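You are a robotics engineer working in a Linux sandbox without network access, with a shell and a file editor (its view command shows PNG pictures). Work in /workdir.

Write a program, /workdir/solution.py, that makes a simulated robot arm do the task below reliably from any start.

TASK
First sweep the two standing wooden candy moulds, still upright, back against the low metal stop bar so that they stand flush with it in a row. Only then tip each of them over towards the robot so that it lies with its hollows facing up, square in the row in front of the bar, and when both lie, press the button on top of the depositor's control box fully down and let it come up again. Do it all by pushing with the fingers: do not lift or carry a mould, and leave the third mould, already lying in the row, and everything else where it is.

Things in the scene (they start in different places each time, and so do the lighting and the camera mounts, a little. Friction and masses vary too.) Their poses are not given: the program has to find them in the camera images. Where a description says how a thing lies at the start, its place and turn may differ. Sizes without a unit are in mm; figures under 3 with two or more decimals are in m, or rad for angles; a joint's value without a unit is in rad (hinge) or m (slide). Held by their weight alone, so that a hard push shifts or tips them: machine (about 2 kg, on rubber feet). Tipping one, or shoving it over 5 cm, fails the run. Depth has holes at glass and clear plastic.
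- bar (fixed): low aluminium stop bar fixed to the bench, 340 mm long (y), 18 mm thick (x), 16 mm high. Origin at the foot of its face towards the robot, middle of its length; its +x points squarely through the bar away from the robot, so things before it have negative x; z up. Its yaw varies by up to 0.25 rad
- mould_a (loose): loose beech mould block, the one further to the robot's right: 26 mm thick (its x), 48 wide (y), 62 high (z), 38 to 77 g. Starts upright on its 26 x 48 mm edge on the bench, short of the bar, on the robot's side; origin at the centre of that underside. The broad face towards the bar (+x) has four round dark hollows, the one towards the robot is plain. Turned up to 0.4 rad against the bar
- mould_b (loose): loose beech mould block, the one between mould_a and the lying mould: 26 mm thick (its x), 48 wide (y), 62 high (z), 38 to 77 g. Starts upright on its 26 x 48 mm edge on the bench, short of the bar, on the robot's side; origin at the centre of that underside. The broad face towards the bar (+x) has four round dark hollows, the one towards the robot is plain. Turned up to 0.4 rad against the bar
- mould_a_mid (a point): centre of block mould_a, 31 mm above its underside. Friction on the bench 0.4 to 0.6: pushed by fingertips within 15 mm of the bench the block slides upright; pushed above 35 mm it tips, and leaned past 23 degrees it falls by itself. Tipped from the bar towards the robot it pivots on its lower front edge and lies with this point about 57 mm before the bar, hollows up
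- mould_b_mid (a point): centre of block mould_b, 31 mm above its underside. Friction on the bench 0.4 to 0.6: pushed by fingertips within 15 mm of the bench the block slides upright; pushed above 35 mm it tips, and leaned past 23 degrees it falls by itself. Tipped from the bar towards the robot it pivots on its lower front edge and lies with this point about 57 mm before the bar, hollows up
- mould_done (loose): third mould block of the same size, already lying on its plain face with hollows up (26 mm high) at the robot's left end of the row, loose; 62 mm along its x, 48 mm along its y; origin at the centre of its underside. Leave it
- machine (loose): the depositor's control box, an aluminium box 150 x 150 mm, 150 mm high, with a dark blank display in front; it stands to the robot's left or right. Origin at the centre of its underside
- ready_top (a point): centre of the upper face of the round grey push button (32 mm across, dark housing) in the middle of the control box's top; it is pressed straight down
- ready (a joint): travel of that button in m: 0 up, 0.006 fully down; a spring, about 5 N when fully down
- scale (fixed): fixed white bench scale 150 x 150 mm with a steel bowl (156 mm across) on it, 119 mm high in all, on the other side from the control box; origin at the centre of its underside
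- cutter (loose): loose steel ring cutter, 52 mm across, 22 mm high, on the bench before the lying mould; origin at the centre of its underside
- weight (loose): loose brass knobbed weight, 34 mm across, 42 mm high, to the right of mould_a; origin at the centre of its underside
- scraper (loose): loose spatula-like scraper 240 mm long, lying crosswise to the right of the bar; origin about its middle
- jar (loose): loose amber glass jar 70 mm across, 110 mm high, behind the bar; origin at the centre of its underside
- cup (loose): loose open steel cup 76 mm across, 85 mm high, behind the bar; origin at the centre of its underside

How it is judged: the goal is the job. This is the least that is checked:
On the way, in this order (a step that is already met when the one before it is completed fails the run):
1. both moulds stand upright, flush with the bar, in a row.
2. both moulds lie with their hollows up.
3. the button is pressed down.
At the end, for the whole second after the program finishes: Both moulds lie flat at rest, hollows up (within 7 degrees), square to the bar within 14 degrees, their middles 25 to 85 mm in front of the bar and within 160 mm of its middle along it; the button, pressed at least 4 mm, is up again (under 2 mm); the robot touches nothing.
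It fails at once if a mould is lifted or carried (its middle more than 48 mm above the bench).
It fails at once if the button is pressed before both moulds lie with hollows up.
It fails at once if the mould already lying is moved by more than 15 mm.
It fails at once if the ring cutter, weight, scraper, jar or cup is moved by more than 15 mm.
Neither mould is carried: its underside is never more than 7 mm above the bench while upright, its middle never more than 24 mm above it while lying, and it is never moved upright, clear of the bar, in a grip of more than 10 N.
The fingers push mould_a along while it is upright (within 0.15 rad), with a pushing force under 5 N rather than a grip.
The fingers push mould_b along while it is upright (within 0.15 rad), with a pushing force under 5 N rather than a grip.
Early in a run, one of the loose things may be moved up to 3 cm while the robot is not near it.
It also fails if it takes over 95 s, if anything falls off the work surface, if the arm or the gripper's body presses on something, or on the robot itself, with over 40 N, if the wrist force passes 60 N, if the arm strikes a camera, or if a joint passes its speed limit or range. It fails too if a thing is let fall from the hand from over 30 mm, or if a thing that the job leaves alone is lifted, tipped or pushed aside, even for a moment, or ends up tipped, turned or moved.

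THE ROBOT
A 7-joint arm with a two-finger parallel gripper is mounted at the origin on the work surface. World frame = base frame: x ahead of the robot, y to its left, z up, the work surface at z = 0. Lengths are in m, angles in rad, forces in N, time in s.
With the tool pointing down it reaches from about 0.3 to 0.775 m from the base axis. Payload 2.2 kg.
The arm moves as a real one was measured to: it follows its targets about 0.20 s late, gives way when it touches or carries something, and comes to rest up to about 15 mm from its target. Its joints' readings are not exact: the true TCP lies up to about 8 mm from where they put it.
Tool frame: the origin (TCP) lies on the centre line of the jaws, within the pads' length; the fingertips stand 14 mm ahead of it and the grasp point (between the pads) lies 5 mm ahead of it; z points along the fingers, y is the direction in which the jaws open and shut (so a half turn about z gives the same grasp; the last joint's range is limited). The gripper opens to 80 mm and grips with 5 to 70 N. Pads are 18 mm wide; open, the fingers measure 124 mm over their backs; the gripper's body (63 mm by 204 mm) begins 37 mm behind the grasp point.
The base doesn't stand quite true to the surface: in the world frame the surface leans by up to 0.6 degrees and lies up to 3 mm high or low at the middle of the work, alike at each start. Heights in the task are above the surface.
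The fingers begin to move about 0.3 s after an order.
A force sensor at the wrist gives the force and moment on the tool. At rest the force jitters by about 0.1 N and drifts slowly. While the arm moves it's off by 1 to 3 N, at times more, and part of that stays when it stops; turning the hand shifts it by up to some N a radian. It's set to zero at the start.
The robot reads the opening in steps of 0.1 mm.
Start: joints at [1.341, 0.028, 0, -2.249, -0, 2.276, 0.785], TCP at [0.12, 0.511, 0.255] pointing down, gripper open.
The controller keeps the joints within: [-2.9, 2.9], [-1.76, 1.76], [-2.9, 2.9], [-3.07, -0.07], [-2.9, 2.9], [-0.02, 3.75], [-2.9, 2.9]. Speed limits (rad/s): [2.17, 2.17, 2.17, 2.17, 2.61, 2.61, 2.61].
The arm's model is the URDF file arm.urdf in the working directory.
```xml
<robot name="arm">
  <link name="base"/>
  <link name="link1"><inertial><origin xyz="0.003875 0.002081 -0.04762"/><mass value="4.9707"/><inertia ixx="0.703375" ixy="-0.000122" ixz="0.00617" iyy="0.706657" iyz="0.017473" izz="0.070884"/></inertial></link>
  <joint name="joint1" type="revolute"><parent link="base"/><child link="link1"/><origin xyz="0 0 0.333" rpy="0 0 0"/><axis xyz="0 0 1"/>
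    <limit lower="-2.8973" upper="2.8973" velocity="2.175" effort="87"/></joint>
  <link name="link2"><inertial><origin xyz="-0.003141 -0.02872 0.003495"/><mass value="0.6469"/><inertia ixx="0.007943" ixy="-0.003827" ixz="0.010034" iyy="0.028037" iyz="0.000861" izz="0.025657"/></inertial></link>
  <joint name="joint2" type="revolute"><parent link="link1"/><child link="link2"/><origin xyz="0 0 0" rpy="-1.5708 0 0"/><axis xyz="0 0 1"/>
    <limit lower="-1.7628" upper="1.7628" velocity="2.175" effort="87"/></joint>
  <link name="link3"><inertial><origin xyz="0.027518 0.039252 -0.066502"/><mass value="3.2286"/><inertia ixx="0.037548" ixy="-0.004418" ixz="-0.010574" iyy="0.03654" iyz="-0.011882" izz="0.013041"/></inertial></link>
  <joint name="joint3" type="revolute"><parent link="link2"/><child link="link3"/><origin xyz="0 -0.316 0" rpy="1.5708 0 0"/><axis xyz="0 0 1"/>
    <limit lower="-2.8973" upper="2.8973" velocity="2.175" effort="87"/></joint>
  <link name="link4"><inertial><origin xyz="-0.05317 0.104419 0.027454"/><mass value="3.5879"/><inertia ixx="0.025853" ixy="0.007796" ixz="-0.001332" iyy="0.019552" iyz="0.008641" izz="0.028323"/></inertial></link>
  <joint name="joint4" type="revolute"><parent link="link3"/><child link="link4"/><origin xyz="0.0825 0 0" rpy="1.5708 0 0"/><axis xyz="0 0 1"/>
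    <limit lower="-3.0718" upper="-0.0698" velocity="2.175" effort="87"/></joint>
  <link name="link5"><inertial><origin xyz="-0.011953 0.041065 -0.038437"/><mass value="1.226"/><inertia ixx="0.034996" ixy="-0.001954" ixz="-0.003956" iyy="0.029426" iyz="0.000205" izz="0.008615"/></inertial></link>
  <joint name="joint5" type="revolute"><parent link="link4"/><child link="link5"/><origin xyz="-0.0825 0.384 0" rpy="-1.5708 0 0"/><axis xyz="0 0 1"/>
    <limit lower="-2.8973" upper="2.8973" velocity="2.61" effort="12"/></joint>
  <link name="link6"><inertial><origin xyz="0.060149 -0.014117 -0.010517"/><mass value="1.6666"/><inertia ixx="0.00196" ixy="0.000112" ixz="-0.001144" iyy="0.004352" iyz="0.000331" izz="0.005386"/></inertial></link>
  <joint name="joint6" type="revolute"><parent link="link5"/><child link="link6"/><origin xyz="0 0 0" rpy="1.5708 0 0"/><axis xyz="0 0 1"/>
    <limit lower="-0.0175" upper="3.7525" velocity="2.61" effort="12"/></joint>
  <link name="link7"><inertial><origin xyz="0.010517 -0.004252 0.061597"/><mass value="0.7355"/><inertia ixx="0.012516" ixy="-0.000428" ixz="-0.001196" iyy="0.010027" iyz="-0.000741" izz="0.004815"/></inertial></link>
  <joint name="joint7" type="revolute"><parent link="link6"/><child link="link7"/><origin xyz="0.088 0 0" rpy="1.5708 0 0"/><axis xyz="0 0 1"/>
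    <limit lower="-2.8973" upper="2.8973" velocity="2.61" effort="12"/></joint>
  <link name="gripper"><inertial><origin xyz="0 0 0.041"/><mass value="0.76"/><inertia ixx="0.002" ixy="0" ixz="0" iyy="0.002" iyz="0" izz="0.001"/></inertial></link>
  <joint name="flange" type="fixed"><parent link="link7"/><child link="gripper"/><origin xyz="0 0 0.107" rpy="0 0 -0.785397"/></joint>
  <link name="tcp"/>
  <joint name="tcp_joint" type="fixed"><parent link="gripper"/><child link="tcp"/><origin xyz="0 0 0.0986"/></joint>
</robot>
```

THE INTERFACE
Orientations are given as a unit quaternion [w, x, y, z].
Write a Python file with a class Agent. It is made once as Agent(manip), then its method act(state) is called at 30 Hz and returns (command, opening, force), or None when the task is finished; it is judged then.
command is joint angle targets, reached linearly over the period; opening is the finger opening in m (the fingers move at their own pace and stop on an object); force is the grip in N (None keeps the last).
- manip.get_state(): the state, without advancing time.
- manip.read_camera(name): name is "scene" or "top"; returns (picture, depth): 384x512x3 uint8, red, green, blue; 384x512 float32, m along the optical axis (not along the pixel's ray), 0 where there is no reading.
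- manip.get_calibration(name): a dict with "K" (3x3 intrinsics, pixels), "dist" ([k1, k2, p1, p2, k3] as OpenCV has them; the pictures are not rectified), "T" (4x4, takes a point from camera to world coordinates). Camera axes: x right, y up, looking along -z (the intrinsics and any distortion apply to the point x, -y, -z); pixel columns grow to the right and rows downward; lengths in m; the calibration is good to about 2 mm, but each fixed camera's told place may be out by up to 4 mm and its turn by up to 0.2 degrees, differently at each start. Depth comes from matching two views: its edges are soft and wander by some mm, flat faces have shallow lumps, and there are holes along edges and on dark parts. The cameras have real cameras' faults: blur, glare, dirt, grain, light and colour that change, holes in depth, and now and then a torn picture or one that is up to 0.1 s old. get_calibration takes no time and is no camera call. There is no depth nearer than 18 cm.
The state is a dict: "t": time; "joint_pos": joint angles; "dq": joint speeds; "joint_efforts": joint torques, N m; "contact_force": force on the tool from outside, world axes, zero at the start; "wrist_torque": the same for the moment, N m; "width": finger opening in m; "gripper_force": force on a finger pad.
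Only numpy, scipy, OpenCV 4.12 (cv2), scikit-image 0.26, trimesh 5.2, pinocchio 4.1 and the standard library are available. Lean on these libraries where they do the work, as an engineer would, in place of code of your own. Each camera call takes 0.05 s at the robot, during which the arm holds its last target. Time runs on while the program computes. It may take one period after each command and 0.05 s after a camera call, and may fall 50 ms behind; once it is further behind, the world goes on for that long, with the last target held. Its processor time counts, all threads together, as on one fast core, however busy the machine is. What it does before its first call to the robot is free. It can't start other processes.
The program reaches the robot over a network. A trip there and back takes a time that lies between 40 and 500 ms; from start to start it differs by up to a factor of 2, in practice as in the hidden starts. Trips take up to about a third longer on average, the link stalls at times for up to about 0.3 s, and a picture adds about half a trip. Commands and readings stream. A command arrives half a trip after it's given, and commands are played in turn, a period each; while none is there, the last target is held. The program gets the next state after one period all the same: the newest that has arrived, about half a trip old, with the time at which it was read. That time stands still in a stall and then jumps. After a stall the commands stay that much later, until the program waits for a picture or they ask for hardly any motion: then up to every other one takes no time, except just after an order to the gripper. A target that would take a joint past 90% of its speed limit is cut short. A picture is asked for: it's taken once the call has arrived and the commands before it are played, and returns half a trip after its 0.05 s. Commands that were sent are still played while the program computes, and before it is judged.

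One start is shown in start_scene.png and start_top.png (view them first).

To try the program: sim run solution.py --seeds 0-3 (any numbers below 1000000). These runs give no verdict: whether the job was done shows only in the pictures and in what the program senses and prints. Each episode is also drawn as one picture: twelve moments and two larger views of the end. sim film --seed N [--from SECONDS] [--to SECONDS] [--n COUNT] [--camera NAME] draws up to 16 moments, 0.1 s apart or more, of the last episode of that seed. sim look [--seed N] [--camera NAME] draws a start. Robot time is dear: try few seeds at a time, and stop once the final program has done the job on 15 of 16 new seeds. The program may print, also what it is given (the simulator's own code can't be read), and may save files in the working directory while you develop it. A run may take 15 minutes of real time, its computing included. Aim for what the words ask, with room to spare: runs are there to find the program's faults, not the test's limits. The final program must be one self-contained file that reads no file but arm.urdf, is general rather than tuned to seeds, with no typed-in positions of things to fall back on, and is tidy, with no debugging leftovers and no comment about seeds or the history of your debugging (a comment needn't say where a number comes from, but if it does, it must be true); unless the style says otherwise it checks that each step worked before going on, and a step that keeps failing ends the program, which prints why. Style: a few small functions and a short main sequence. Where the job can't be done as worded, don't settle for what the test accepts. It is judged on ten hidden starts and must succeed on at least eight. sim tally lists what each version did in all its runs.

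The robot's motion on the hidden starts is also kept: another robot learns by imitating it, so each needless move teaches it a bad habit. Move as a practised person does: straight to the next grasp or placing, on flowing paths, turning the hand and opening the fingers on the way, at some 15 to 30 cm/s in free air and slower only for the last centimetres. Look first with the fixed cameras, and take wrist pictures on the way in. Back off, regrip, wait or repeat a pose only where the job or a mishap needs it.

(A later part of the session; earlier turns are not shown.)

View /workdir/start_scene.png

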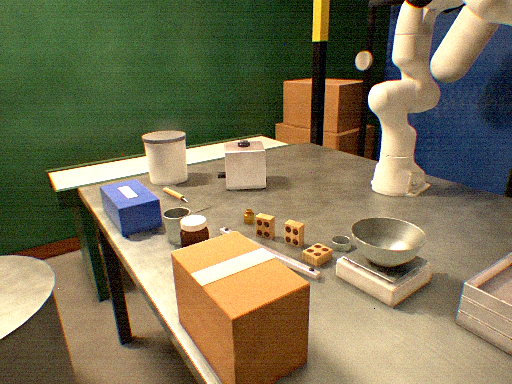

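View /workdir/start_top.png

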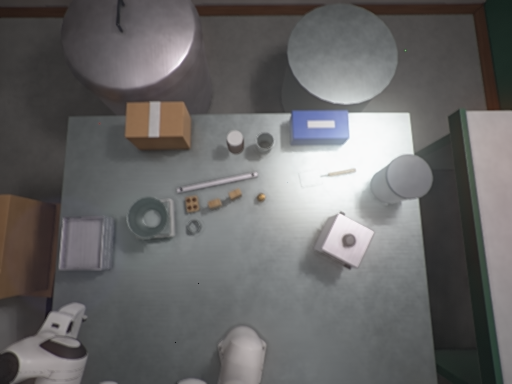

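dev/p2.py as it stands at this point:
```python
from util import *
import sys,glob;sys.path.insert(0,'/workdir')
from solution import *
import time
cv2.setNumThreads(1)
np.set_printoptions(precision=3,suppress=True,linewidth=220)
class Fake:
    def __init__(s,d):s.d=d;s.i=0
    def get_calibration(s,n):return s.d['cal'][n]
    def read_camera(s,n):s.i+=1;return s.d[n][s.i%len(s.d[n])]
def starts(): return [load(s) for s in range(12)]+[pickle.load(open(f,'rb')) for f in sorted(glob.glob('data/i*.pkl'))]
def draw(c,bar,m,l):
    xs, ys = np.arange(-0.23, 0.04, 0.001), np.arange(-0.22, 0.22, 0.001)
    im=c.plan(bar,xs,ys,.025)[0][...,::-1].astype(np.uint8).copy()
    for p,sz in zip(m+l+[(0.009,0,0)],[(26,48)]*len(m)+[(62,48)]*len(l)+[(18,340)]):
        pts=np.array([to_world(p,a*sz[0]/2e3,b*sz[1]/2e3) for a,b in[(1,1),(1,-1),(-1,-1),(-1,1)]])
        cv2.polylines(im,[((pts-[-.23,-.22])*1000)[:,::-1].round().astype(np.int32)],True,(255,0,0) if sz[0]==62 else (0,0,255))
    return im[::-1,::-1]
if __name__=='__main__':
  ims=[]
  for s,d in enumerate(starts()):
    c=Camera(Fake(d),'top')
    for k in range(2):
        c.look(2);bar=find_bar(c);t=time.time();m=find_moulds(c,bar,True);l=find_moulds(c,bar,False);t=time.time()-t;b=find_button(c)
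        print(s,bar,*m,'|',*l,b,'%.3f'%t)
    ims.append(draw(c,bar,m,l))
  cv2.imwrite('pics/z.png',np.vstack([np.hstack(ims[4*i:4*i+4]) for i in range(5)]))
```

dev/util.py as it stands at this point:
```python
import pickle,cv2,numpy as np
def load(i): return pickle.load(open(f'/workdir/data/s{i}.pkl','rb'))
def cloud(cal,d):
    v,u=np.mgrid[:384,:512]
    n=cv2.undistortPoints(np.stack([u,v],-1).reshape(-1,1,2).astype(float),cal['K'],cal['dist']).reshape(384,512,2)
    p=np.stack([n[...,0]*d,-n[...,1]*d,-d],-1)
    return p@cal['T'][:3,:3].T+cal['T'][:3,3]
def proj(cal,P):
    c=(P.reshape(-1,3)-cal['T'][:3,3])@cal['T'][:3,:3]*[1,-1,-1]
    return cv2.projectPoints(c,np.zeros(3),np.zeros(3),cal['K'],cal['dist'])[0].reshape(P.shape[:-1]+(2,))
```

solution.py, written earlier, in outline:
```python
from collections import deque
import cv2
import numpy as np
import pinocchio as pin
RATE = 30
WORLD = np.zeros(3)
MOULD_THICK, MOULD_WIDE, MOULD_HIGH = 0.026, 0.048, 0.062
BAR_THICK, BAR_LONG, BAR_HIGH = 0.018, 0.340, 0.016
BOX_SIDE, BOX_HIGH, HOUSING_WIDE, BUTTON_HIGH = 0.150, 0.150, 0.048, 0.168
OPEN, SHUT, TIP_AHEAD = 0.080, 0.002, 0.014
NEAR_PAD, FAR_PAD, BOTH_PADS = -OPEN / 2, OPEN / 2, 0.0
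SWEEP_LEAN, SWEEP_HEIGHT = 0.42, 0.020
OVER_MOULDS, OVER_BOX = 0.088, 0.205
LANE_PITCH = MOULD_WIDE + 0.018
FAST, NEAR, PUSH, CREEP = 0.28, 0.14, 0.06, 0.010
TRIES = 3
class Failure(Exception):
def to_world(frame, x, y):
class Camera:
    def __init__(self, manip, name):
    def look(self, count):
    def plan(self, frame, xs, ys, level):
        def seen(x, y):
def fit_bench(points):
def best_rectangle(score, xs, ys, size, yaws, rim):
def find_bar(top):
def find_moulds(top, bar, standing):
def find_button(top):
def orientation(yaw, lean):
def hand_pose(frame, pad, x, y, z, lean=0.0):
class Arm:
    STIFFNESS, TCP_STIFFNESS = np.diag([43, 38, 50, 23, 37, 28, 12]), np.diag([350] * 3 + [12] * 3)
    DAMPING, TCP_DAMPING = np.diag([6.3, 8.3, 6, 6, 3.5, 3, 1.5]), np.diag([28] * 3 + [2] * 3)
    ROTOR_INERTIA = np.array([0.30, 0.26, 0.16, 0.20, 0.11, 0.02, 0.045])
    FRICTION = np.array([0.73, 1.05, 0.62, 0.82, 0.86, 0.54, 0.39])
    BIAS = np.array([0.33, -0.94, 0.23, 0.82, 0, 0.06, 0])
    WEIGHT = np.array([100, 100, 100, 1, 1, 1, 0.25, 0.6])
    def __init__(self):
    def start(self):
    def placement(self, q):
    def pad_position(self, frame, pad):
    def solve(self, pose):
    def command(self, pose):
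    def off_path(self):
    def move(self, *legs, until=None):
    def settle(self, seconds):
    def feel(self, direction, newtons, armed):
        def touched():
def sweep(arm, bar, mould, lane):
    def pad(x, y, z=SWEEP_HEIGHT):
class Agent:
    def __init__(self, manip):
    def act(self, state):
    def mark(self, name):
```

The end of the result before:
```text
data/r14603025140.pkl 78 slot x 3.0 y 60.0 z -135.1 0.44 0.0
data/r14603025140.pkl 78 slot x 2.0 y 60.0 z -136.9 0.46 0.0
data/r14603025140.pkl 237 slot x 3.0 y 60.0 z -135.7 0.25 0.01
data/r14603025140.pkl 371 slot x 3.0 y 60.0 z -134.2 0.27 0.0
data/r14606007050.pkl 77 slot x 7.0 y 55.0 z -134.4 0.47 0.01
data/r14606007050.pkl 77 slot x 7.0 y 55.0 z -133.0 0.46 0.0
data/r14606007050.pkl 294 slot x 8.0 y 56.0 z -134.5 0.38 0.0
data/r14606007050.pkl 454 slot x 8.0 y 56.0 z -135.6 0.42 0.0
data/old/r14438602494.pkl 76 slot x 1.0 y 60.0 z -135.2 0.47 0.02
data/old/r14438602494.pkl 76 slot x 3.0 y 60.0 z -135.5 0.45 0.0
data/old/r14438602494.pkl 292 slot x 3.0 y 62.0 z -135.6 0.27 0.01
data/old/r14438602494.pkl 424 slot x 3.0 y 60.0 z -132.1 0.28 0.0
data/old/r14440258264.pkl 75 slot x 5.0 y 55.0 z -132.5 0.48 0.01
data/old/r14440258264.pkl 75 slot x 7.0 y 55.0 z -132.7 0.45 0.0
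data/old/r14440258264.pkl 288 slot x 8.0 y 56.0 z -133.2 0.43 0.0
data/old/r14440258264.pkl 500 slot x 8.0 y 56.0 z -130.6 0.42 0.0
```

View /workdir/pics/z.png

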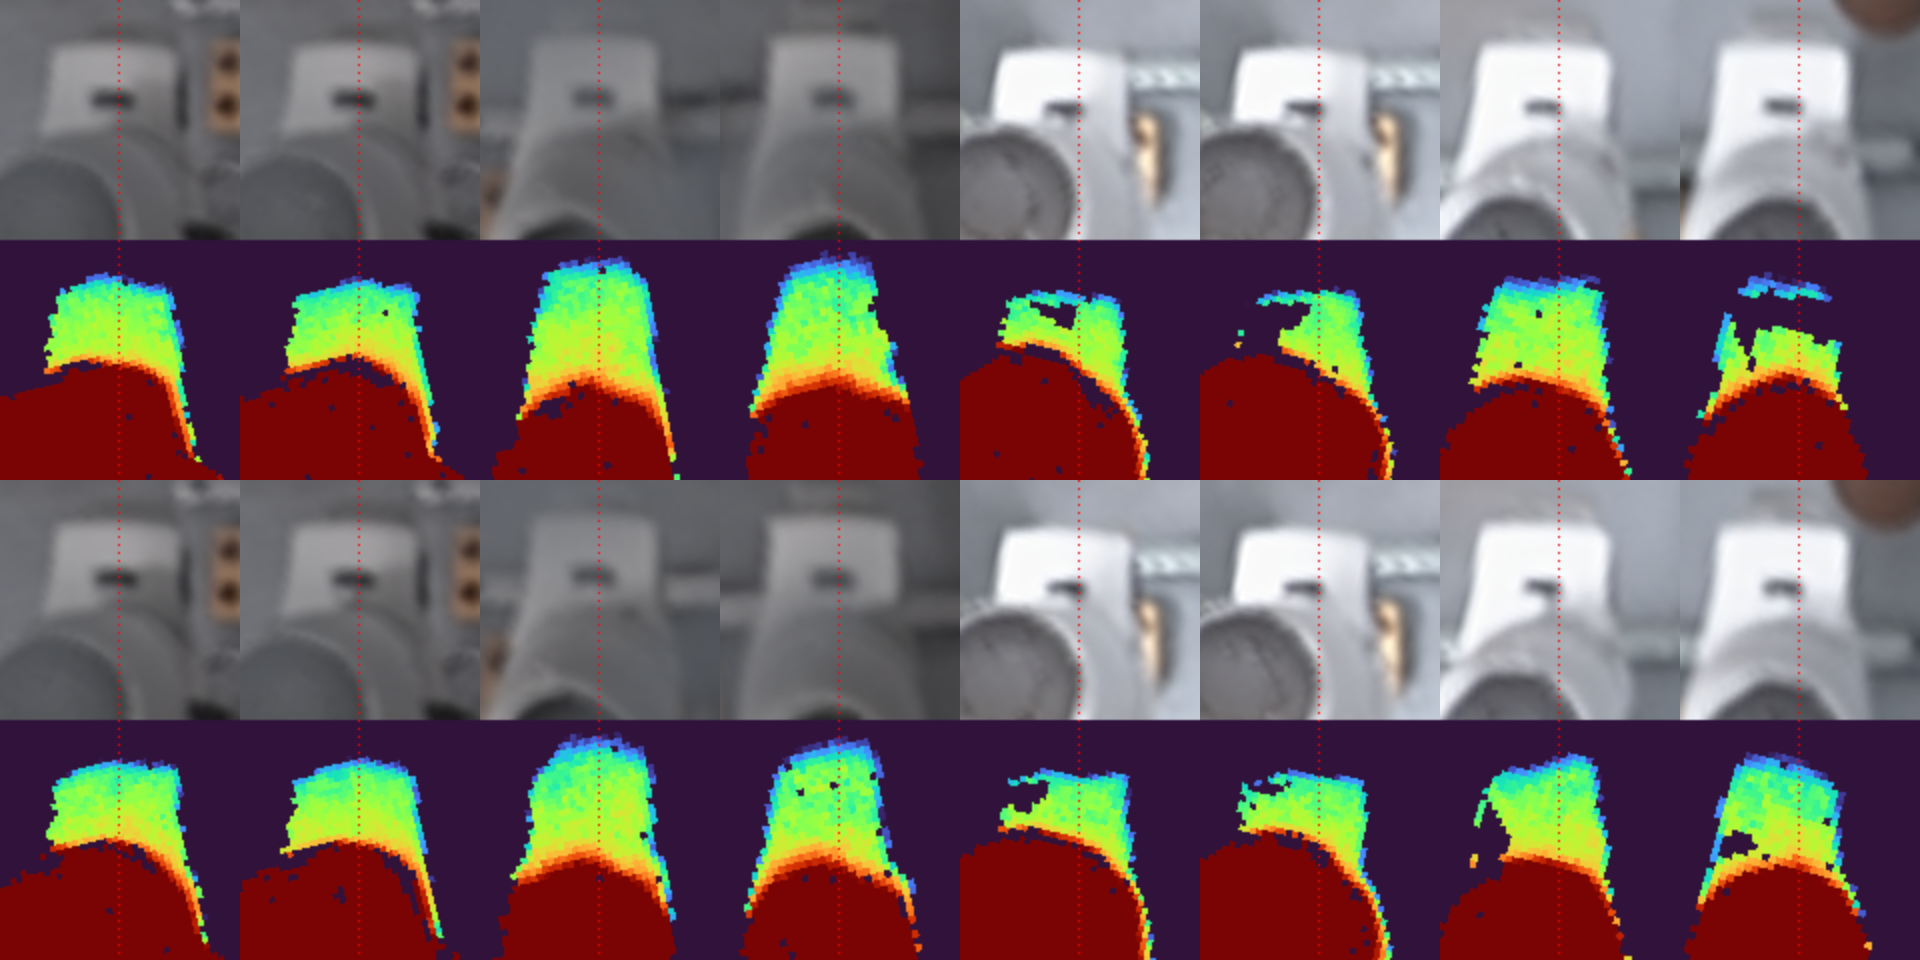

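```bash
cd /workdir; cat > dev/clr.py <<'E'
from p2 import *
ims=[]
for s,d in enumerate(starts()):
    c=Camera(Fake(d),'top');c.look(3);bar=find_bar(c);m=find_moulds(c,bar,True)
    ok=(c.height>.066)&(c.height<.22);ok=cv2.erode(ok.astype(np.uint8),np.ones((2,2)))>0
    p=c.points[ok];p=np.c_[to_world((0,0,-bar[2]),*(p[:,:2]-bar[:2]).T).T,c.height[ok]]
    for k in m:p=p[np.hypot(p[:,0]-k[0],p[:,1]-k[1])>.045]
    o=[]
    for k in m:
        dx=np.maximum(np.maximum(k[0]-.04-.03-p[:,0],p[:,0]-.05),0);dy=np.maximum(abs(p[:,1]-k[1])-.104,0);D=np.hypot(dx,dy);i=D.argmin();o+=[round(D[i]*1e3),p[i]]
    b=find_button(c);print(s,*o,'| button',to_world((0,0,-bar[2]),*(b-bar[:2])),b)
E
python dev/clr.py
```

```text
0 49 [-0.179  0.199  0.078] 154 [-0.203  0.19   0.071] | button [-0.043 -0.465] [ 0.42  -0.471]
1 51 [ 0.093 -0.118  0.101] 38 [ 0.088 -0.137  0.102] | button [-0.31  -0.533] [ 0.478 -0.467]
2 106 [0.149 0.153 0.105] 87 [-0.24  -0.265  0.095] | button [-0.098  0.473] [0.517 0.356]
3 6 [-0.2    0.172  0.142] 97 [ 0.147 -0.108  0.106] | button [-0.263  0.236] [0.403 0.399]
4 35 [0.08  0.16  0.083] 50 [0.1   0.024 0.099] | button [-0.138 -0.505] [ 0.446 -0.393]
5 38 [0.088 0.022 0.112] 38 [0.088 0.022 0.112] | button [-0.132 -0.388] [ 0.426 -0.281]
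6 25 [0.075 0.045 0.108] 25 [0.075 0.045 0.108] | button [-0.305  0.252] [0.408 0.319]
7 61 [ 0.111 -0.014  0.105] 61 [ 0.111 -0.014  0.105] | button [-0.304 -0.458] [ 0.397 -0.443]
8 29 [0.079 0.045 0.111] 29 [0.079 0.045 0.111] | button [-0.28   0.253] [0.378 0.352]
9 102 [0.152 0.067 0.106] 102 [-0.156 -0.258  0.122] | button [-0.202 -0.334] [ 0.464 -0.46 ]
10 38 [0.088 0.017 0.109] 38 [0.088 0.017 0.109] | button [-0.27   0.238] [0.415 0.339]
11 22 [-0.162  0.178  0.076] 60 [0.11  0.001 0.101] | button [-0.216  0.248] [0.44  0.317]
12 129 [ 0.178 -0.086  0.07 ] 39 [-0.175 -0.213  0.088] | button [-0.076  0.493] [0.441 0.358]
13 77 [0.127 0.109 0.109] 114 [0.129 0.097 0.11 ] | button [-0.112 -0.47 ] [ 0.399 -0.462]
14 106 [-0.203  0.24   0.077] 127 [ 0.177 -0.027  0.102] | button [-0.281  0.298] [0.375 0.381]
15 95 [0.145 0.101 0.104] 75 [-0.16  -0.277  0.087] | button [-0.248  0.34 ] [0.423 0.369]
16 39 [0.089 0.01  0.105] 39 [0.089 0.01  0.105] | button [-0.298  0.27 ] [0.383 0.345]
17 31 [0.081 0.07  0.112] 41 [0.085 0.055 0.11 ] | button [-0.21  0.39] [0.485 0.416]
18 42 [0.092 0.054 0.115] 56 [0.097 0.035 0.11 ] | button [-0.301  0.29 ] [0.377 0.361]
19 15 [0.065 0.024 0.109] 15 [0.065 0.024 0.109] | button [-0.339  0.248] [0.426 0.356]
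```

```bash
cd /workdir; cp solution.py dev/v_lean.py; cat > solution.py <<'E'
"""Sweep two standing moulds against the bar, tip them over, then press the button.

The hand points straight down throughout and pushes with the sides of both fingers,
slightly parted so that a mould squares up against them.  The palm is only 46 mm above
the fingertips, so a sweep runs as low as lets the palm pass over the moulds.

Frames and moulds' places are (x, y, yaw).  A hand pose is (x, y, z, yaw) of the point
between the fingertips, which stand side by side across the direction `yaw`.
"""
from collections import deque

import cv2
import numpy as np
import pinocchio as pin

RATE, TRIES = 30, 3
WORLD = np.zeros(3)
MOULD_THICK, MOULD_WIDE, MOULD_HIGH = 0.026, 0.048, 0.062
BAR_THICK, BAR_LONG, BAR_HIGH = 0.018, 0.340, 0.016
BOX_SIDE, BOX_HIGH, BUTTON_HIGH = 0.150, 0.150, 0.173
TIP = np.array([0, 0, 0.014])  # between the fingertips, in the tool frame
SLOT = np.array([0, 0.059, -0.1345])  # the dark slot on the wrist's bracket, in the tool frame
PAD_HALF, PARTED, SHUT = 0.009, 0.020, 0.002
SWEEP_HIGH, OVER_MOULDS, PALM_OVER_BOX, OVER_BOX = 0.023, 0.082, 0.130, 0.205
LANE_PITCH = MOULD_WIDE + 0.020
FAST, NEAR, PUSH, PRESS, CREEP = 0.28, 0.16, 0.07, 0.025, 0.012


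class Failure(Exception):
    """A step that cannot be completed."""


def to_world(frame, x, y):
    c, s = np.cos(frame[2]), np.sin(frame[2])
    return np.array([frame[0] + c * x - s * y, frame[1] + s * x + c * y])


def to_frame(frame, x, y):
    return to_world((0, 0, -frame[2]), x - frame[0], y - frame[1])


def hand_pose(frame, x, y, z, turn=0.0):
    return np.r_[to_world(frame, x, y), z, frame[2] + turn]


# ---------------------------------------------------------------- seeing

class Camera:
    """A fixed camera's latest view, as colour and as height above the bench."""

    def __init__(self, manip, name):
        self.manip, self.name, self.bench = manip, name, None
        calibration = manip.get_calibration(name)
        self.K, self.dist = calibration["K"], calibration["dist"]
        self.R, self.origin = calibration["T"][:3, :3] * [1, -1, -1], calibration["T"][:3, 3]
        pixels = np.mgrid[:384, :512][::-1].reshape(2, -1).T.astype(float)
        flat = cv2.undistortPoints(pixels[:, None], self.K, self.dist).reshape(384, 512, 2)
        self.rays = np.dstack([flat, np.ones((384, 512))]) @ self.R.T

    def look(self, count=2):
        colours, depths = zip(*(self.manip.read_camera(self.name) for _ in range(count)))
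        with np.errstate(invalid="ignore"):
            depth = np.sum(depths, 0) / np.count_nonzero(depths, 0)
        self.points = self.rays * depth[..., None] + self.origin
        if self.bench is None:
            self.bench = fit_bench(self.points[::3, ::3].reshape(-1, 3))
        self.colour = np.mean(colours, 0, dtype=np.float32)
        self.height = np.float32(self.points @ np.r_[-self.bench[:2], 1] - self.bench[2])

    def plan(self, frame, xs, ys, level):
        """Colour and height resampled on a grid that lies `level` above the bench."""
        def seen(x, y):
            p = to_world(frame, x, y)
            return (np.r_[p, np.r_[p, 1] @ self.bench + level] - self.origin) @ self.R

        first = seen(xs[0], ys[0])
        grid_to_ray = np.c_[seen(xs[0], ys[1]) - first, seen(xs[1], ys[0]) - first, first]
        u, v = cv2.initUndistortRectifyMap(self.K, self.dist, np.linalg.inv(grid_to_ray),
                                           np.eye(3), (len(ys), len(xs)), cv2.CV_32FC1)
        return (cv2.remap(self.colour, u, v, cv2.INTER_LINEAR),
                cv2.remap(self.height, u, v, cv2.INTER_NEAREST))


def fit_bench(points):
    """The plane z = a x + b y + c through the bench within the arm's reach."""
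    points = points[(abs(points[:, 2]) < 0.025) & (np.hypot(points[:, 0] - 0.5, points[:, 1]) < 0.35)]
    for tolerance in (0.012, 0.007, 0.006):
        xy1 = np.c_[points[:, :2], np.ones(len(points))]
        plane = np.linalg.lstsq(xy1, points[:, 2], rcond=None)[0]
        points = points[abs(xy1 @ plane - points[:, 2]) < tolerance]
    return plane


def rectangle(deep, wide):
    """A shape: the distance by which (x, y) lies outside it."""
    return lambda x, y: np.maximum(abs(x) - deep / 2, abs(y) - wide / 2)


def hollows(x, y):
    return np.hypot(abs(x) - 0.015, abs(y) - 0.0115) - 0.008


def button_housing(x, y):
    return np.hypot(x, y) - 0.024


def darkness(colour):
    return -np.log(colour.mean(2) + 10)


def match(score, xs, ys, shape, rim, yaws=(0.0,), allowed=True):
    """The place where `shape` outscores a rim around it the most, and by how much."""
    step = xs[1] - xs[0]
    x, y = np.meshgrid(*(np.arange(-(len(v) // 2), len(v) // 2 + 1) * step for v in (xs, ys)), indexing="ij")
    best = (-np.inf, 0, 0, 0)
    for yaw in yaws:
        outside = shape(*to_frame((0, 0, yaw), x, y))
        outside = outside[np.ix_(outside.min(1) < rim + step, outside.min(0) < rim + step)]
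        inner = np.clip(0.5 - outside / step, 0, 1)
        border = np.clip(0.5 - (outside - rim) / step, 0, 1) - inner
        fit = allowed * cv2.filter2D(np.float32(score), -1, np.float32(inner / inner.sum() - border / border.sum()))
        i, j = np.unravel_index(fit.argmax(), fit.shape)
        best = max(best, (fit[i, j], xs[i], ys[j], yaw))
    return np.array(best[1:]), best[0]


def find_bar(top):
    """The bar's frame, from the long low ridge in the heights; None if there is none."""
    frame = WORLD
    for xs, ys, yaws in (
            (np.arange(0.35, 0.80, 0.004), np.arange(-0.40, 0.40, 0.004), np.linspace(-0.3, 0.3, 16)),
            (np.arange(-0.04, 0.04, 0.0015), np.arange(-0.22, 0.22, 0.0015), np.linspace(-0.04, 0.04, 11))):
        height = top.plan(frame, xs, ys, BAR_HIGH)[1]
        near_tall = cv2.dilate(np.uint8(height > 0.04), np.ones((5, 5))) > 0
        ridge = np.where(near_tall, 0, np.clip(np.nan_to_num(height), -0.005, BAR_HIGH))
        (x, y, yaw), fit = match(ridge, xs, ys, rectangle(BAR_THICK, BAR_LONG), 0.010, yaws)
        frame = np.r_[to_world(frame, x, y), frame[2] + yaw]
    return np.r_[to_world(frame, -BAR_THICK / 2, 0), frame[2]] if fit > 0.004 else None


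def find_standing(top, bar):
    """Places of the standing moulds in the bar's frame, from left to right."""
    xs, ys = np.arange(-0.23, 0.04, 0.002), np.arange(-0.22, 0.22, 0.002)
    colour, height = top.plan(bar, xs, ys, MOULD_HIGH / 2)
    warmth = (colour[..., 0] - colour[..., 2]) / (colour.sum(2) + 30)
    warmth -= np.median(warmth)
    wood = warmth > max(0.25 * np.percentile(warmth, 98), 0.012)
    tops = wood * np.where(np.isnan(height), 0.55, abs(height - MOULD_HIGH) < 0.014)
    moulds = []
    while True:
        (x, y, _), fit = match(tops, xs, ys, rectangle(MOULD_THICK, MOULD_WIDE), 0.004, (-0.3, 0, 0.3))
        if fit < 0.35:
            return sorted(moulds, key=lambda place: -place[1])
        dx, dy = abs(xs - x) - MOULD_THICK / 2, abs(ys - y) - MOULD_WIDE / 2
        tops[np.ix_(dx < 0.010, dy < 0.006)] = 0
        outline = np.clip(warmth, 0, np.percentile(warmth[np.ix_(dx < -0.003, dy < -0.003)], 30))
        sides = 0.8 * abs((x, y) - to_frame(bar, *top.origin[:2])) * MOULD_HIGH / top.origin[2]
        near_x, near_y = dx < 0.025, dy < 0.025
        moulds.append(match(outline[np.ix_(near_x, near_y)], xs[near_x], ys[near_y],
                            rectangle(*sides + (MOULD_THICK, MOULD_WIDE)), 0.006, np.linspace(-0.7, 0.7, 29),
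                            np.hypot(xs[near_x, None] - x, ys[near_y] - y) < 0.012)[0])


def find_lying(top, bar):
    """Places of the moulds that lie with their hollows up, from left to right."""
    xs, ys = np.arange(-0.17, 0.02, 0.002), np.arange(-0.22, 0.22, 0.002)
    colour, height = top.plan(bar, xs, ys, MOULD_THICK)
    level = cv2.blur(np.where(np.isnan(height), 0.7, abs(height - MOULD_THICK) < 0.010), (23, 17)) > 0.65
    moulds = []
    while True:
        place, fit = match(darkness(colour), xs, ys, hollows, 0.005, np.linspace(-0.36, 0.36, 13), level)
        if fit < 0.06:
            return sorted(moulds, key=lambda place: -place[1])
        moulds.append(place)
        level &= (abs(xs[:, None] - place[0]) > 0.055) | (abs(ys - place[1]) > 0.042)


def find_button(top):
    """The button's (x, y), from the dark disc on the box's square top; None if it is hidden."""
    xs, ys = np.arange(0.15, 0.72, 0.008), np.arange(-0.70, 0.70, 0.008)
    height = top.plan(WORLD, xs, ys, BOX_HIGH)[1]
    lid = np.where(np.isnan(height), 0.4, abs(height - BOX_HIGH - 0.005) < 0.02)
    box, square = match(lid, xs, ys, rectangle(BOX_SIDE, BOX_SIDE), 0.02, np.arange(-0.8, 0.8, 0.2))
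    xs = np.arange(-0.06, 0.06, 0.001)
    colour = top.plan(box, xs, xs, (BOX_HIGH + BUTTON_HIGH) / 2)[0]
    (x, y, _), dark = match(darkness(colour), xs, xs, button_housing, 0.010, allowed=np.hypot(xs[:, None], xs) < 0.025)
    return to_world(box, x, y) if square > 0.45 and dark > 0.08 else None


def find_slot(top, expected, yaw):
    """How far the wrist's slot is seen from where it is expected; None if it is not seen."""
    frame, xs = np.r_[expected[:2], yaw], np.arange(-0.035, 0.035, 0.001)
    height = top.plan(frame, xs, xs, expected[2])[1]
    bracket = (abs(height - expected[2]) < 0.016) & (rectangle(0.036, 0.028)(xs[:, None], xs + 0.006) < 0)
    if bracket.sum() < 100:
        return None
    level = np.median(height[bracket])
    (x, y, _), dark = match(darkness(top.plan(frame, xs, xs, level)[0]), xs, xs, rectangle(0.018, 0.006), 0.005,
                            allowed=np.hypot(xs[:, None], xs) < 0.017)
    return np.r_[to_world(frame, x, y), level] - expected if dark > 0.04 else None


# ---------------------------------------------------------------- moving

class Arm:
    """Follows rounded paths closely by making up for the joints' compliance and friction."""

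    # The arm's impedance (per joint, and at the TCP) and its losses, fitted to logged motion.
    STIFFNESS, TCP_STIFFNESS = np.diag([43, 38, 50, 23, 37, 28, 12]), np.diag([350] * 3 + [12] * 3)
    DAMPING, TCP_DAMPING = np.diag([6.3, 8.3, 6, 6, 3.5, 3, 1.5]), np.diag([28] * 3 + [2] * 3)
    ROTOR_INERTIA = np.array([0.30, 0.26, 0.16, 0.20, 0.11, 0.02, 0.045])
    FRICTION = np.array([0.73, 1.05, 0.62, 0.82, 0.86, 0.54, 0.39])
    BIAS = np.array([0.33, -0.94, 0.23, 0.82, 0, 0.06, 0])
    PLANAR = [0, 1, 3, 5, 6]  # the joints that suffice for a hand pointing down

    def __init__(self):
        self.model = pin.buildModelFromUrdf("arm.urdf")
        self.model.gravity.setZero()
        self.data, self.tcp = self.model.createData(), self.model.getFrameId("tcp")
        self.state, self.opening = None, PARTED
        self.offset = np.zeros(3)  # where the camera sees the hand, less where the joints put it
        self.sense, self.trim = np.zeros(7), np.zeros(7)

    def start(self):
        self.q = np.array(self.state["joint_pos"])
        self.recent = deque([self.q] * 2, maxlen=18)
        self.pose = np.r_[self.locate(TIP), np.arctan2(*self.placement(self.q).rotation[1::-1, 0])]

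    def placement(self, q):
        pin.framesForwardKinematics(self.model, self.data, q)
        return self.data.oMf[self.tcp].copy()

    def jacobian(self, q):
        return pin.computeFrameJacobian(self.model, self.data, q, self.tcp, pin.LOCAL_WORLD_ALIGNED)

    def locate(self, point):
        """Where a point of the tool is now."""
        return self.placement(np.array(self.state["joint_pos"])).act(point) + self.offset

    def correct(self, error):
        self.offset = self.offset + error
        self.pose = self.pose + np.r_[error, 0]

    def solve(self, pose):
        q, rotation = self.q.copy(), pin.rpy.rpyToMatrix(np.pi, 0, pose[3])
        position = pose[:3] - self.offset - rotation @ TIP
        for _ in range(3):
            placed = self.placement(q)
            error = np.r_[position - placed.translation, pin.log3(rotation @ placed.rotation.T)]
            q[self.PLANAR] += np.linalg.lstsq(self.jacobian(q)[:, self.PLANAR], error, rcond=None)[0]
        return q

    def command(self, pose):
        """Joint targets that make the impedance controller supply the torque the path needs."""
        self.q, self.pose = self.solve(pose), pose
        self.recent.append(self.q)
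        before, q, after = (self.recent[i] for i in (-3, -2, -1))
        speed, acceleration = (after - before) * RATE / 2, (after - 2 * q + before) * RATE ** 2
        self.sense = np.clip(self.sense + np.clip((after - q) / 0.0008, -0.5, 0.5), -1, 1)
        self.trim = np.clip(self.trim + self.off_path() * 1.2 / RATE, -0.02, 0.02)
        J = self.jacobian(q)
        torque = (pin.rnea(self.model, self.data, q, speed, acceleration) + self.ROTOR_INERTIA * acceleration
                  + (self.DAMPING + J.T @ self.TCP_DAMPING @ J) @ speed + self.FRICTION * self.sense + self.BIAS)
        target = q + np.linalg.solve(self.STIFFNESS + J.T @ self.TCP_STIFFNESS @ J, torque) + self.trim
        return np.clip(target, self.model.lowerPositionLimit + 0.03, self.model.upperPositionLimit - 0.03)

    def off_path(self):
        """Joint error to the nearest point of the recent path, whatever the link's delay is."""
        errors = np.array(self.recent) - self.state["joint_pos"]
        return np.clip(errors[np.argmin((errors[:, :4] ** 2).sum(1))], -0.015, 0.015)

    def move(self, *legs, until=None):
        """Run through (pose, speed) legs with rounded corners; True if `until()` cut it short."""
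        poses = np.array([self.pose] + [pose for pose, _ in legs])
        lengths = np.linalg.norm(np.diff(poses, axis=0) * [1, 1, 1, 0.15], axis=1)
        ticks = np.r_[0, np.cumsum(lengths / [speed for _, speed in legs])] * RATE
        window = np.hanning(17)[1:-1]
        times = np.arange(2 - len(window), ticks[-1] + len(window) + 1)
        path = [np.convolve(np.interp(times, ticks, axis), window / window.sum(), "valid") for axis in poses.T]
        for pose in np.transpose(path):
            yield self.command(pose)
            if until and until():
                return True
        return False

    def blocked(self, direction, newtons, watching):
        """A test that the hand, while `watching()`, has been halted along `direction` by `newtons`."""
        free = deque(maxlen=12)

        def test():
            force = -self.state["contact_force"] @ direction
            speed = direction @ self.jacobian(np.array(self.state["joint_pos"]))[:3] @ self.state["dq"]
            if free and speed < CREEP / 2 and watching():
                return force - np.median(free) > newtons
            free.append(force)
            return False
        return test


# ---------------------------------------------------------------- the job

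def face_y(mould):
    """y of the middle of the plain face, which is where the fingers meet the mould."""
    return mould[1] - MOULD_THICK / 2 * np.sin(mould[2])


def choose_lanes(standing, lying):
    """For each standing mould, the nearest y that leaves it room to fall beside the others."""
    taken, lanes = [place[1] for place in lying], []
    for mould in standing:
        left = [y - LANE_PITCH for y in taken if y > mould[1]]
        lanes.append(min([face_y(mould)] + left))
        taken.append(lanes[-1])
    return lanes


def is_flush(mould):
    return mould[0] > -MOULD_THICK / 2 - 0.004 and abs(mould[2]) < 0.12


def is_in_row(mould):
    return -0.085 < mould[0] < -0.025 and abs(mould[1]) < 0.160 and abs(mould[2]) < 0.25


class Agent:
    def __init__(self, manip):
        cv2.setNumThreads(1)
        self.arm, self.top = Arm(), Camera(manip, "top")
        self.steps = self.job()

    def act(self, state):
        self.arm.state = state
        try:
            return next(self.steps), self.arm.opening, 10.0
        except StopIteration:
            return None
        except Failure as failure:
            print("Stopped:", failure)
            return None

    def job(self):
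        self.arm.start()
        self.survey()
        yield from self.line_up()
        yield from self.lay_down()
        yield from self.press_button()

    def survey(self):
        for _ in range(TRIES):
            self.top.look()
            self.bar, self.button = find_bar(self.top), find_button(self.top)
            if self.bar is not None and self.button is not None:
                self.standing, self.lying = find_standing(self.top, self.bar), find_lying(self.top, self.bar)
                if len(self.standing) == 2 and len(self.lying) == 1:
                    return
        raise Failure("could not find the bar, the button and the three moulds")

    def view_row(self):
        """Pause behind and beside the moulds to see them afresh, together with the wrist."""
        arm, top, (x, y, _) = self.arm, self.top, self.standing[0]
        view = hand_pose(self.bar, min(x, -0.08) - 0.13, y + 0.09, OVER_BOX)
        rise = [(np.r_[arm.pose[:2], PALM_OVER_BOX + 0.04, arm.pose[3]], FAST)] if arm.pose[2] < PALM_OVER_BOX else []
        yield from arm.move(*rise, (view, FAST))
        for _ in range(TRIES):
            top.look()
            yield arm.command(arm.pose)
            error = find_slot(top, arm.locate(SLOT), view[3])
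            standing, lying = find_standing(top, self.bar), find_lying(top, self.bar)
            if error is not None and len(standing) == len(self.standing):
                arm.correct(error)
                self.standing = standing
                if len(lying) == len(self.lying):
                    self.lying = lying
                return
        raise Failure("could not see both the wrist and the moulds that should be standing")

    def sweep(self, mould, lane, lead_in):
        """Push a standing mould up to the bar at y = `lane`; True if it was felt to arrive flush."""
        arm, bar = self.arm, self.bar
        face_x, flush_x = mould[0] - MOULD_THICK / 2 - PAD_HALF, -MOULD_THICK - PAD_HALF
        slope = np.clip((lane - face_y(mould)) / max(flush_x - face_x, 0.01), -0.5, 0.5)
        behind = 0.014 + 0.020 * abs(mould[2])
        x, y = face_x - behind, face_y(mould) - slope * behind
        high = PALM_OVER_BOX if arm.pose[2] > PALM_OVER_BOX else OVER_MOULDS
        halted = yield from arm.move(
            *lead_in, (hand_pose(bar, x, y, high), FAST), (hand_pose(bar, x, y, SWEEP_HIGH + 0.002), NEAR),
            (hand_pose(bar, flush_x - 0.007, lane, SWEEP_HIGH), PUSH),
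            (hand_pose(bar, flush_x + 0.016, lane, SWEEP_HIGH), CREEP),
            until=arm.blocked(np.array([np.cos(bar[2]), np.sin(bar[2]), 0]), 1.5, lambda: self.tip_is_low(lane)))
        self.stop_x = to_frame(bar, *arm.locate(TIP)[:2])[0]
        return halted and abs(self.stop_x - flush_x) < 0.006

    def tip_is_low(self, lane):
        x, y, z = self.arm.locate(TIP)
        x, y = to_frame(self.bar, x, y)
        return z < SWEEP_HIGH + 0.004 and abs(y - lane) < 0.02 and x > -0.065

    def let_go(self, lane):
        """Legs that leave a swept mould without dragging it, ending above the moulds."""
        return [(hand_pose(self.bar, self.stop_x - 0.014, lane, SWEEP_HIGH + 0.003), NEAR),
                (hand_pose(self.bar, self.stop_x - 0.014, lane, OVER_MOULDS), FAST)]

    def line_up(self):
        """Sweep every standing mould flush with the bar, looking again if one does not feel right."""
        for _ in range(TRIES):
            yield from self.view_row()
            self.lanes, self.lead_in, flush = choose_lanes(self.standing, self.lying), [], True
            for mould, lane in zip(self.standing, self.lanes):
                if not is_flush(mould):
                    flush &= yield from self.sweep(mould, lane, self.lead_in)
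                    self.lead_in = self.let_go(lane)
            if flush:
                return
            yield from self.arm.move(*self.lead_in)
        raise Failure("the moulds would not stand flush with the bar")

    def pull_over(self, lane):
        """Legs that reach behind a flush mould and draw its top along its arc until it falls."""
        return [(hand_pose(self.bar, PAD_HALF + x, lane, z), speed) for x, z, speed in (
            (0.014, OVER_MOULDS, FAST), (0.014, 0.041, NEAR), (-0.032, 0.058, PUSH), (-0.036, OVER_MOULDS, NEAR))]

    def lay_down(self):
        """Tip the flush moulds over, and check the row on arriving above the button."""
        arm = self.arm
        for _ in range(TRIES):
            legs = self.lead_in + [leg for lane in self.lanes[::-1] for leg in self.pull_over(lane)]
            above = hand_pose(WORLD, *self.button, OVER_BOX)
            rise = 0.8 * legs[-1][0] + 0.2 * above
            rise[2] = OVER_BOX - 0.02
            yield from arm.move(*legs, (rise, FAST), (above, FAST))
            if self.row_is_laid():
                return
            yield from self.line_up()
        raise Failure("the moulds would not tip over")

    def row_is_laid(self):
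        """True if the row is complete, False if a mould still stands."""
        for _ in range(TRIES):
            self.top.look()
            self.standing, self.lying = find_standing(self.top, self.bar), find_lying(self.top, self.bar)
            if len(self.standing) + len(self.lying) == 3 and all(map(is_in_row, self.lying[1:])):
                return not self.standing
        raise Failure("a mould has fallen out of the row, or not with its hollows up")

    def press_button(self):
        arm = self.arm
        arm.opening = SHUT
        for _ in range(TRIES):
            halted = yield from arm.move(
                (hand_pose(WORLD, *self.button, BUTTON_HIGH + 0.008), NEAR),
                (hand_pose(WORLD, *self.button, BUTTON_HIGH - 0.040), PRESS),
                until=arm.blocked(np.array([0, 0, -1]), 9, lambda: arm.locate(TIP)[2] < BUTTON_HIGH + 0.012))
            depth = BUTTON_HIGH - arm.locate(TIP)[2]
            yield from arm.move((hand_pose(WORLD, *self.button, OVER_BOX + 0.01), NEAR))
            if halted and 0 < depth < 0.014:
                return
        raise Failure("the button did not go down to its stop")
E
cat > dev/p2.py <<'E'
from util import *
import sys,glob;sys.path.insert(0,'/workdir')
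import solution as S
from solution import *
import time
cv2.setNumThreads(1)
np.set_printoptions(precision=3,suppress=True,linewidth=220)
class Fake:
    def __init__(s,d):s.d=d;s.i=-1
    def get_calibration(s,n):return s.d['cal'][n]
    def read_camera(s,n):s.i+=1;return s.d[n][s.i%len(s.d[n])]
def starts(): return [load(s) for s in range(12)]+[pickle.load(open(f,'rb')) for f in sorted(glob.glob('data/i*.pkl'))]
FITS=[];_m=S.match
def spy(*a,**k):
    r=_m(*a,**k);FITS.append(r[1]);return r
S.match=spy
def fits():
    r=np.array(FITS);FITS.clear();return r
def draw(c,bar,m,l):
    xs, ys = np.arange(-0.23, 0.04, 0.001), np.arange(-0.22, 0.22, 0.001)
    im=c.plan(bar,xs,ys,.025)[0][...,::-1].astype(np.uint8).copy()
    for p,sz in zip(m+l+[(0.009,0,0)],[(26,48)]*len(m)+[(62,48)]*len(l)+[(18,340)]):
        pts=np.array([to_world(p,a*sz[0]/2e3,b*sz[1]/2e3) for a,b in[(1,1),(1,-1),(-1,-1),(-1,1)]])
        cv2.polylines(im,[((pts-[-.23,-.22])*1000)[:,::-1].round().astype(np.int32)],True,(255,0,0) if sz[0]==62 else (0,0,255))
    return im[::-1,::-1]
if __name__=='__main__':
  ims=[]
  for s,d in enumerate(starts()):
    c=Camera(Fake(d),'top')
    t=time.time();c.look(2);bar=find_bar(c);f0=fits()[-1:]*100;m=find_standing(c,bar);f1=fits()[::2];l=find_lying(c,bar);f2=fits();b=find_button(c);t=time.time()-t
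    print(s,f0,*m,f1,'|',*l,f2,b,fits(),'%.2f'%t)
    ims.append(draw(c,bar,m,l))
  for f in glob.glob('data/old/r*.pkl'):
    d=pickle.load(open(f,'rb'));P=[p[1] for p in d['pics'] if p[0]=='top'];c=Camera(Fake(dict(cal=d['cal'],top=P[:2]+P[-2:])),'top');c.look();bar=find_bar(c);c.look();fits()
    m=find_standing(c,bar);f1=fits()[::2];l=find_lying(c,bar);print(m,f1,l,fits());ims.append(draw(c,bar,m,l))
  cv2.imwrite('pics/z.png',np.vstack([np.hstack(ims[4*i:4*i+4]) for i in range(6)]))
E
mv data/r*.pkl data/old; python dev/p2.py
```

View /workdir/pics/z.png

```text
0 [0.616] [0.016 0.14  0.   ] [ 0.018  0.08  -0.1  ] [0.383 0.372 0.32 ] | [0.047] [ 0.42 -0.47] [0.864 0.516] 0.12
1 [0.795] [-0.092  0.008  0.15 ] [-0.11  -0.084  0.1  ] [0.71  0.688 0.009] | [-0.058  0.124  0.   ] [ 0.341 -0.   ] [ 0.477 -0.465] [0.873 0.374] 0.12
2 [0.784] [-0.078  0.014  0.05 ] [-0.13 -0.08 -0.25] [0.727 0.678 0.021] | [-0.056  0.124  0.06 ] [-0.134 -0.156  0.   ] [ 0.302  0.087 -0.   ] [0.516 0.355] [0.847 0.306] 0.14
3 [0.745] [-0.132  0.062 -0.2  ] [-0.13  -0.078 -0.35 ] [0.651 0.546 0.007] | [-0.056  0.132  0.06 ] [ 0.26 -0.  ] [0.404 0.398] [0.827 0.224] 0.12
4 [0.874] [-0.068  0.04  -0.15 ] [-0.09  -0.078 -0.35 ] [0.702 0.657 0.007] | [-0.054  0.13  -0.06 ] [ 0.288 -0.   ] [ 0.445 -0.391] [0.852 0.505] 0.12
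5 [0.633] [ 0.032  0.164 -0.7  ] [0.024 0.108 0.   ] [ 0.022  0.044 -0.05 ] [0.364 0.361 0.356 0.315] | [-0.16  -0.032  0.3  ] [0.167 0.057] [ 0.426 -0.28 ] [0.835 0.402] 0.14
6 [0.792] [-0.078  0.024  0.2  ] [-0.054 -0.06  -0.2  ] [0.726 0.7   0.007] | [-0.058  0.134  0.06 ] [0.367 0.   ] [0.408 0.318] [0.88  0.442] 0.12
7 [0.832] [-0.128  0.034 -0.25 ] [-0.066 -0.08  -0.2  ] [0.713 0.617 0.004] | [-0.058  0.12  -0.06 ] [ 0.403 -0.   ] [ 0.397 -0.441] [0.881 0.491] 0.12
8 [0.697] [0.007] | [0.] [0.378 0.35 ] [0.816 0.478] 0.07
9 [0.595] [0.337] | [-0.] [ 0.464 -0.459] [0.779 0.475] 0.08
10 [0.666] [0.] | [-0.] [0.415 0.338] [0.853 0.3  ] 0.08
11 [0.816] [-0.104  0.054 -0.15 ] [-0.098 -0.098  0.4  ] [0.687 0.635 0.   ] | [-0.056  0.124  0.06 ] [ 0.347 -0.   ] [0.44  0.316] [0.848 0.458] 0.12
12 [0.767] [-0.102  0.038 -0.35 ] [-0.088 -0.07   0.25 ] [0.682 0.662 0.002] | [-0.056  0.13   0.   ] [ 0.313 -0.   ] [0.441 0.356] [0.858 0.479] 0.13
13 [0.834] [-0.068  0.052  0.05 ] [-0.112 -0.09  -0.25 ] [0.73  0.654 0.   ] | [-0.058  0.12   0.   ] [ 0.32 -0.  ] [ 0.399 -0.459] [0.826 0.499] 0.13
14 [0.547] [0.02 0.09 0.  ] [-0.23  -0.142  0.   ] [0.693 0.405 0.346] | [0.] [0.374 0.379] [0.794 0.499] 0.11
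15 [0.847] [-0.102  0.052  0.3  ] [-0.094 -0.096 -0.1  ] [0.65  0.583 0.012] | [-0.056  0.126  0.06 ] [ 0.363 -0.   ] [0.423 0.367] [0.814 0.451] 0.13
16 [0.548] [0.] | [0.] [0.384 0.343] [0.846 0.511] 0.07
17 [0.612] [0.016 0.114 0.   ] [ 0.016  0.058 -0.05 ] [0.377 0.397 0.342] | [0.032] [0.485 0.414] [0.855 0.28 ] 0.11
18 [0.801] [-0.134  0.052  0.05 ] [-0.088 -0.1    0.25 ] [0.736 0.652 0.   ] | [-0.056  0.128  0.06 ] [0.332 0.   ] [0.377 0.359] [0.849 0.215] 0.12
19 [0.799] [-0.114  0.054 -0.1  ] [-0.114 -0.058  0.   ] [0.741 0.652 0.012] | [-0.056  0.124  0.   ] [ 0.329 -0.   ] [0.427 0.354] [0.833 0.501] 0.13
[] [0.] [array([-0.054,  0.112, -0.06 ]), array([-0.056,  0.07 ,  0.   ]), array([-0.054, -0.056,  0.   ])] [ 0.311  0.305  0.19  -0.   ]
[] [0.] [] [0.]
[] [0.] [] [0.052]
[array([-0.046,  0.056,  0.6  ])] [0.586 0.021] [array([-0.054,  0.112, -0.06 ]), array([-0.056, -0.058, -0.06 ])] [ 0.322  0.303 -0.   ]
```

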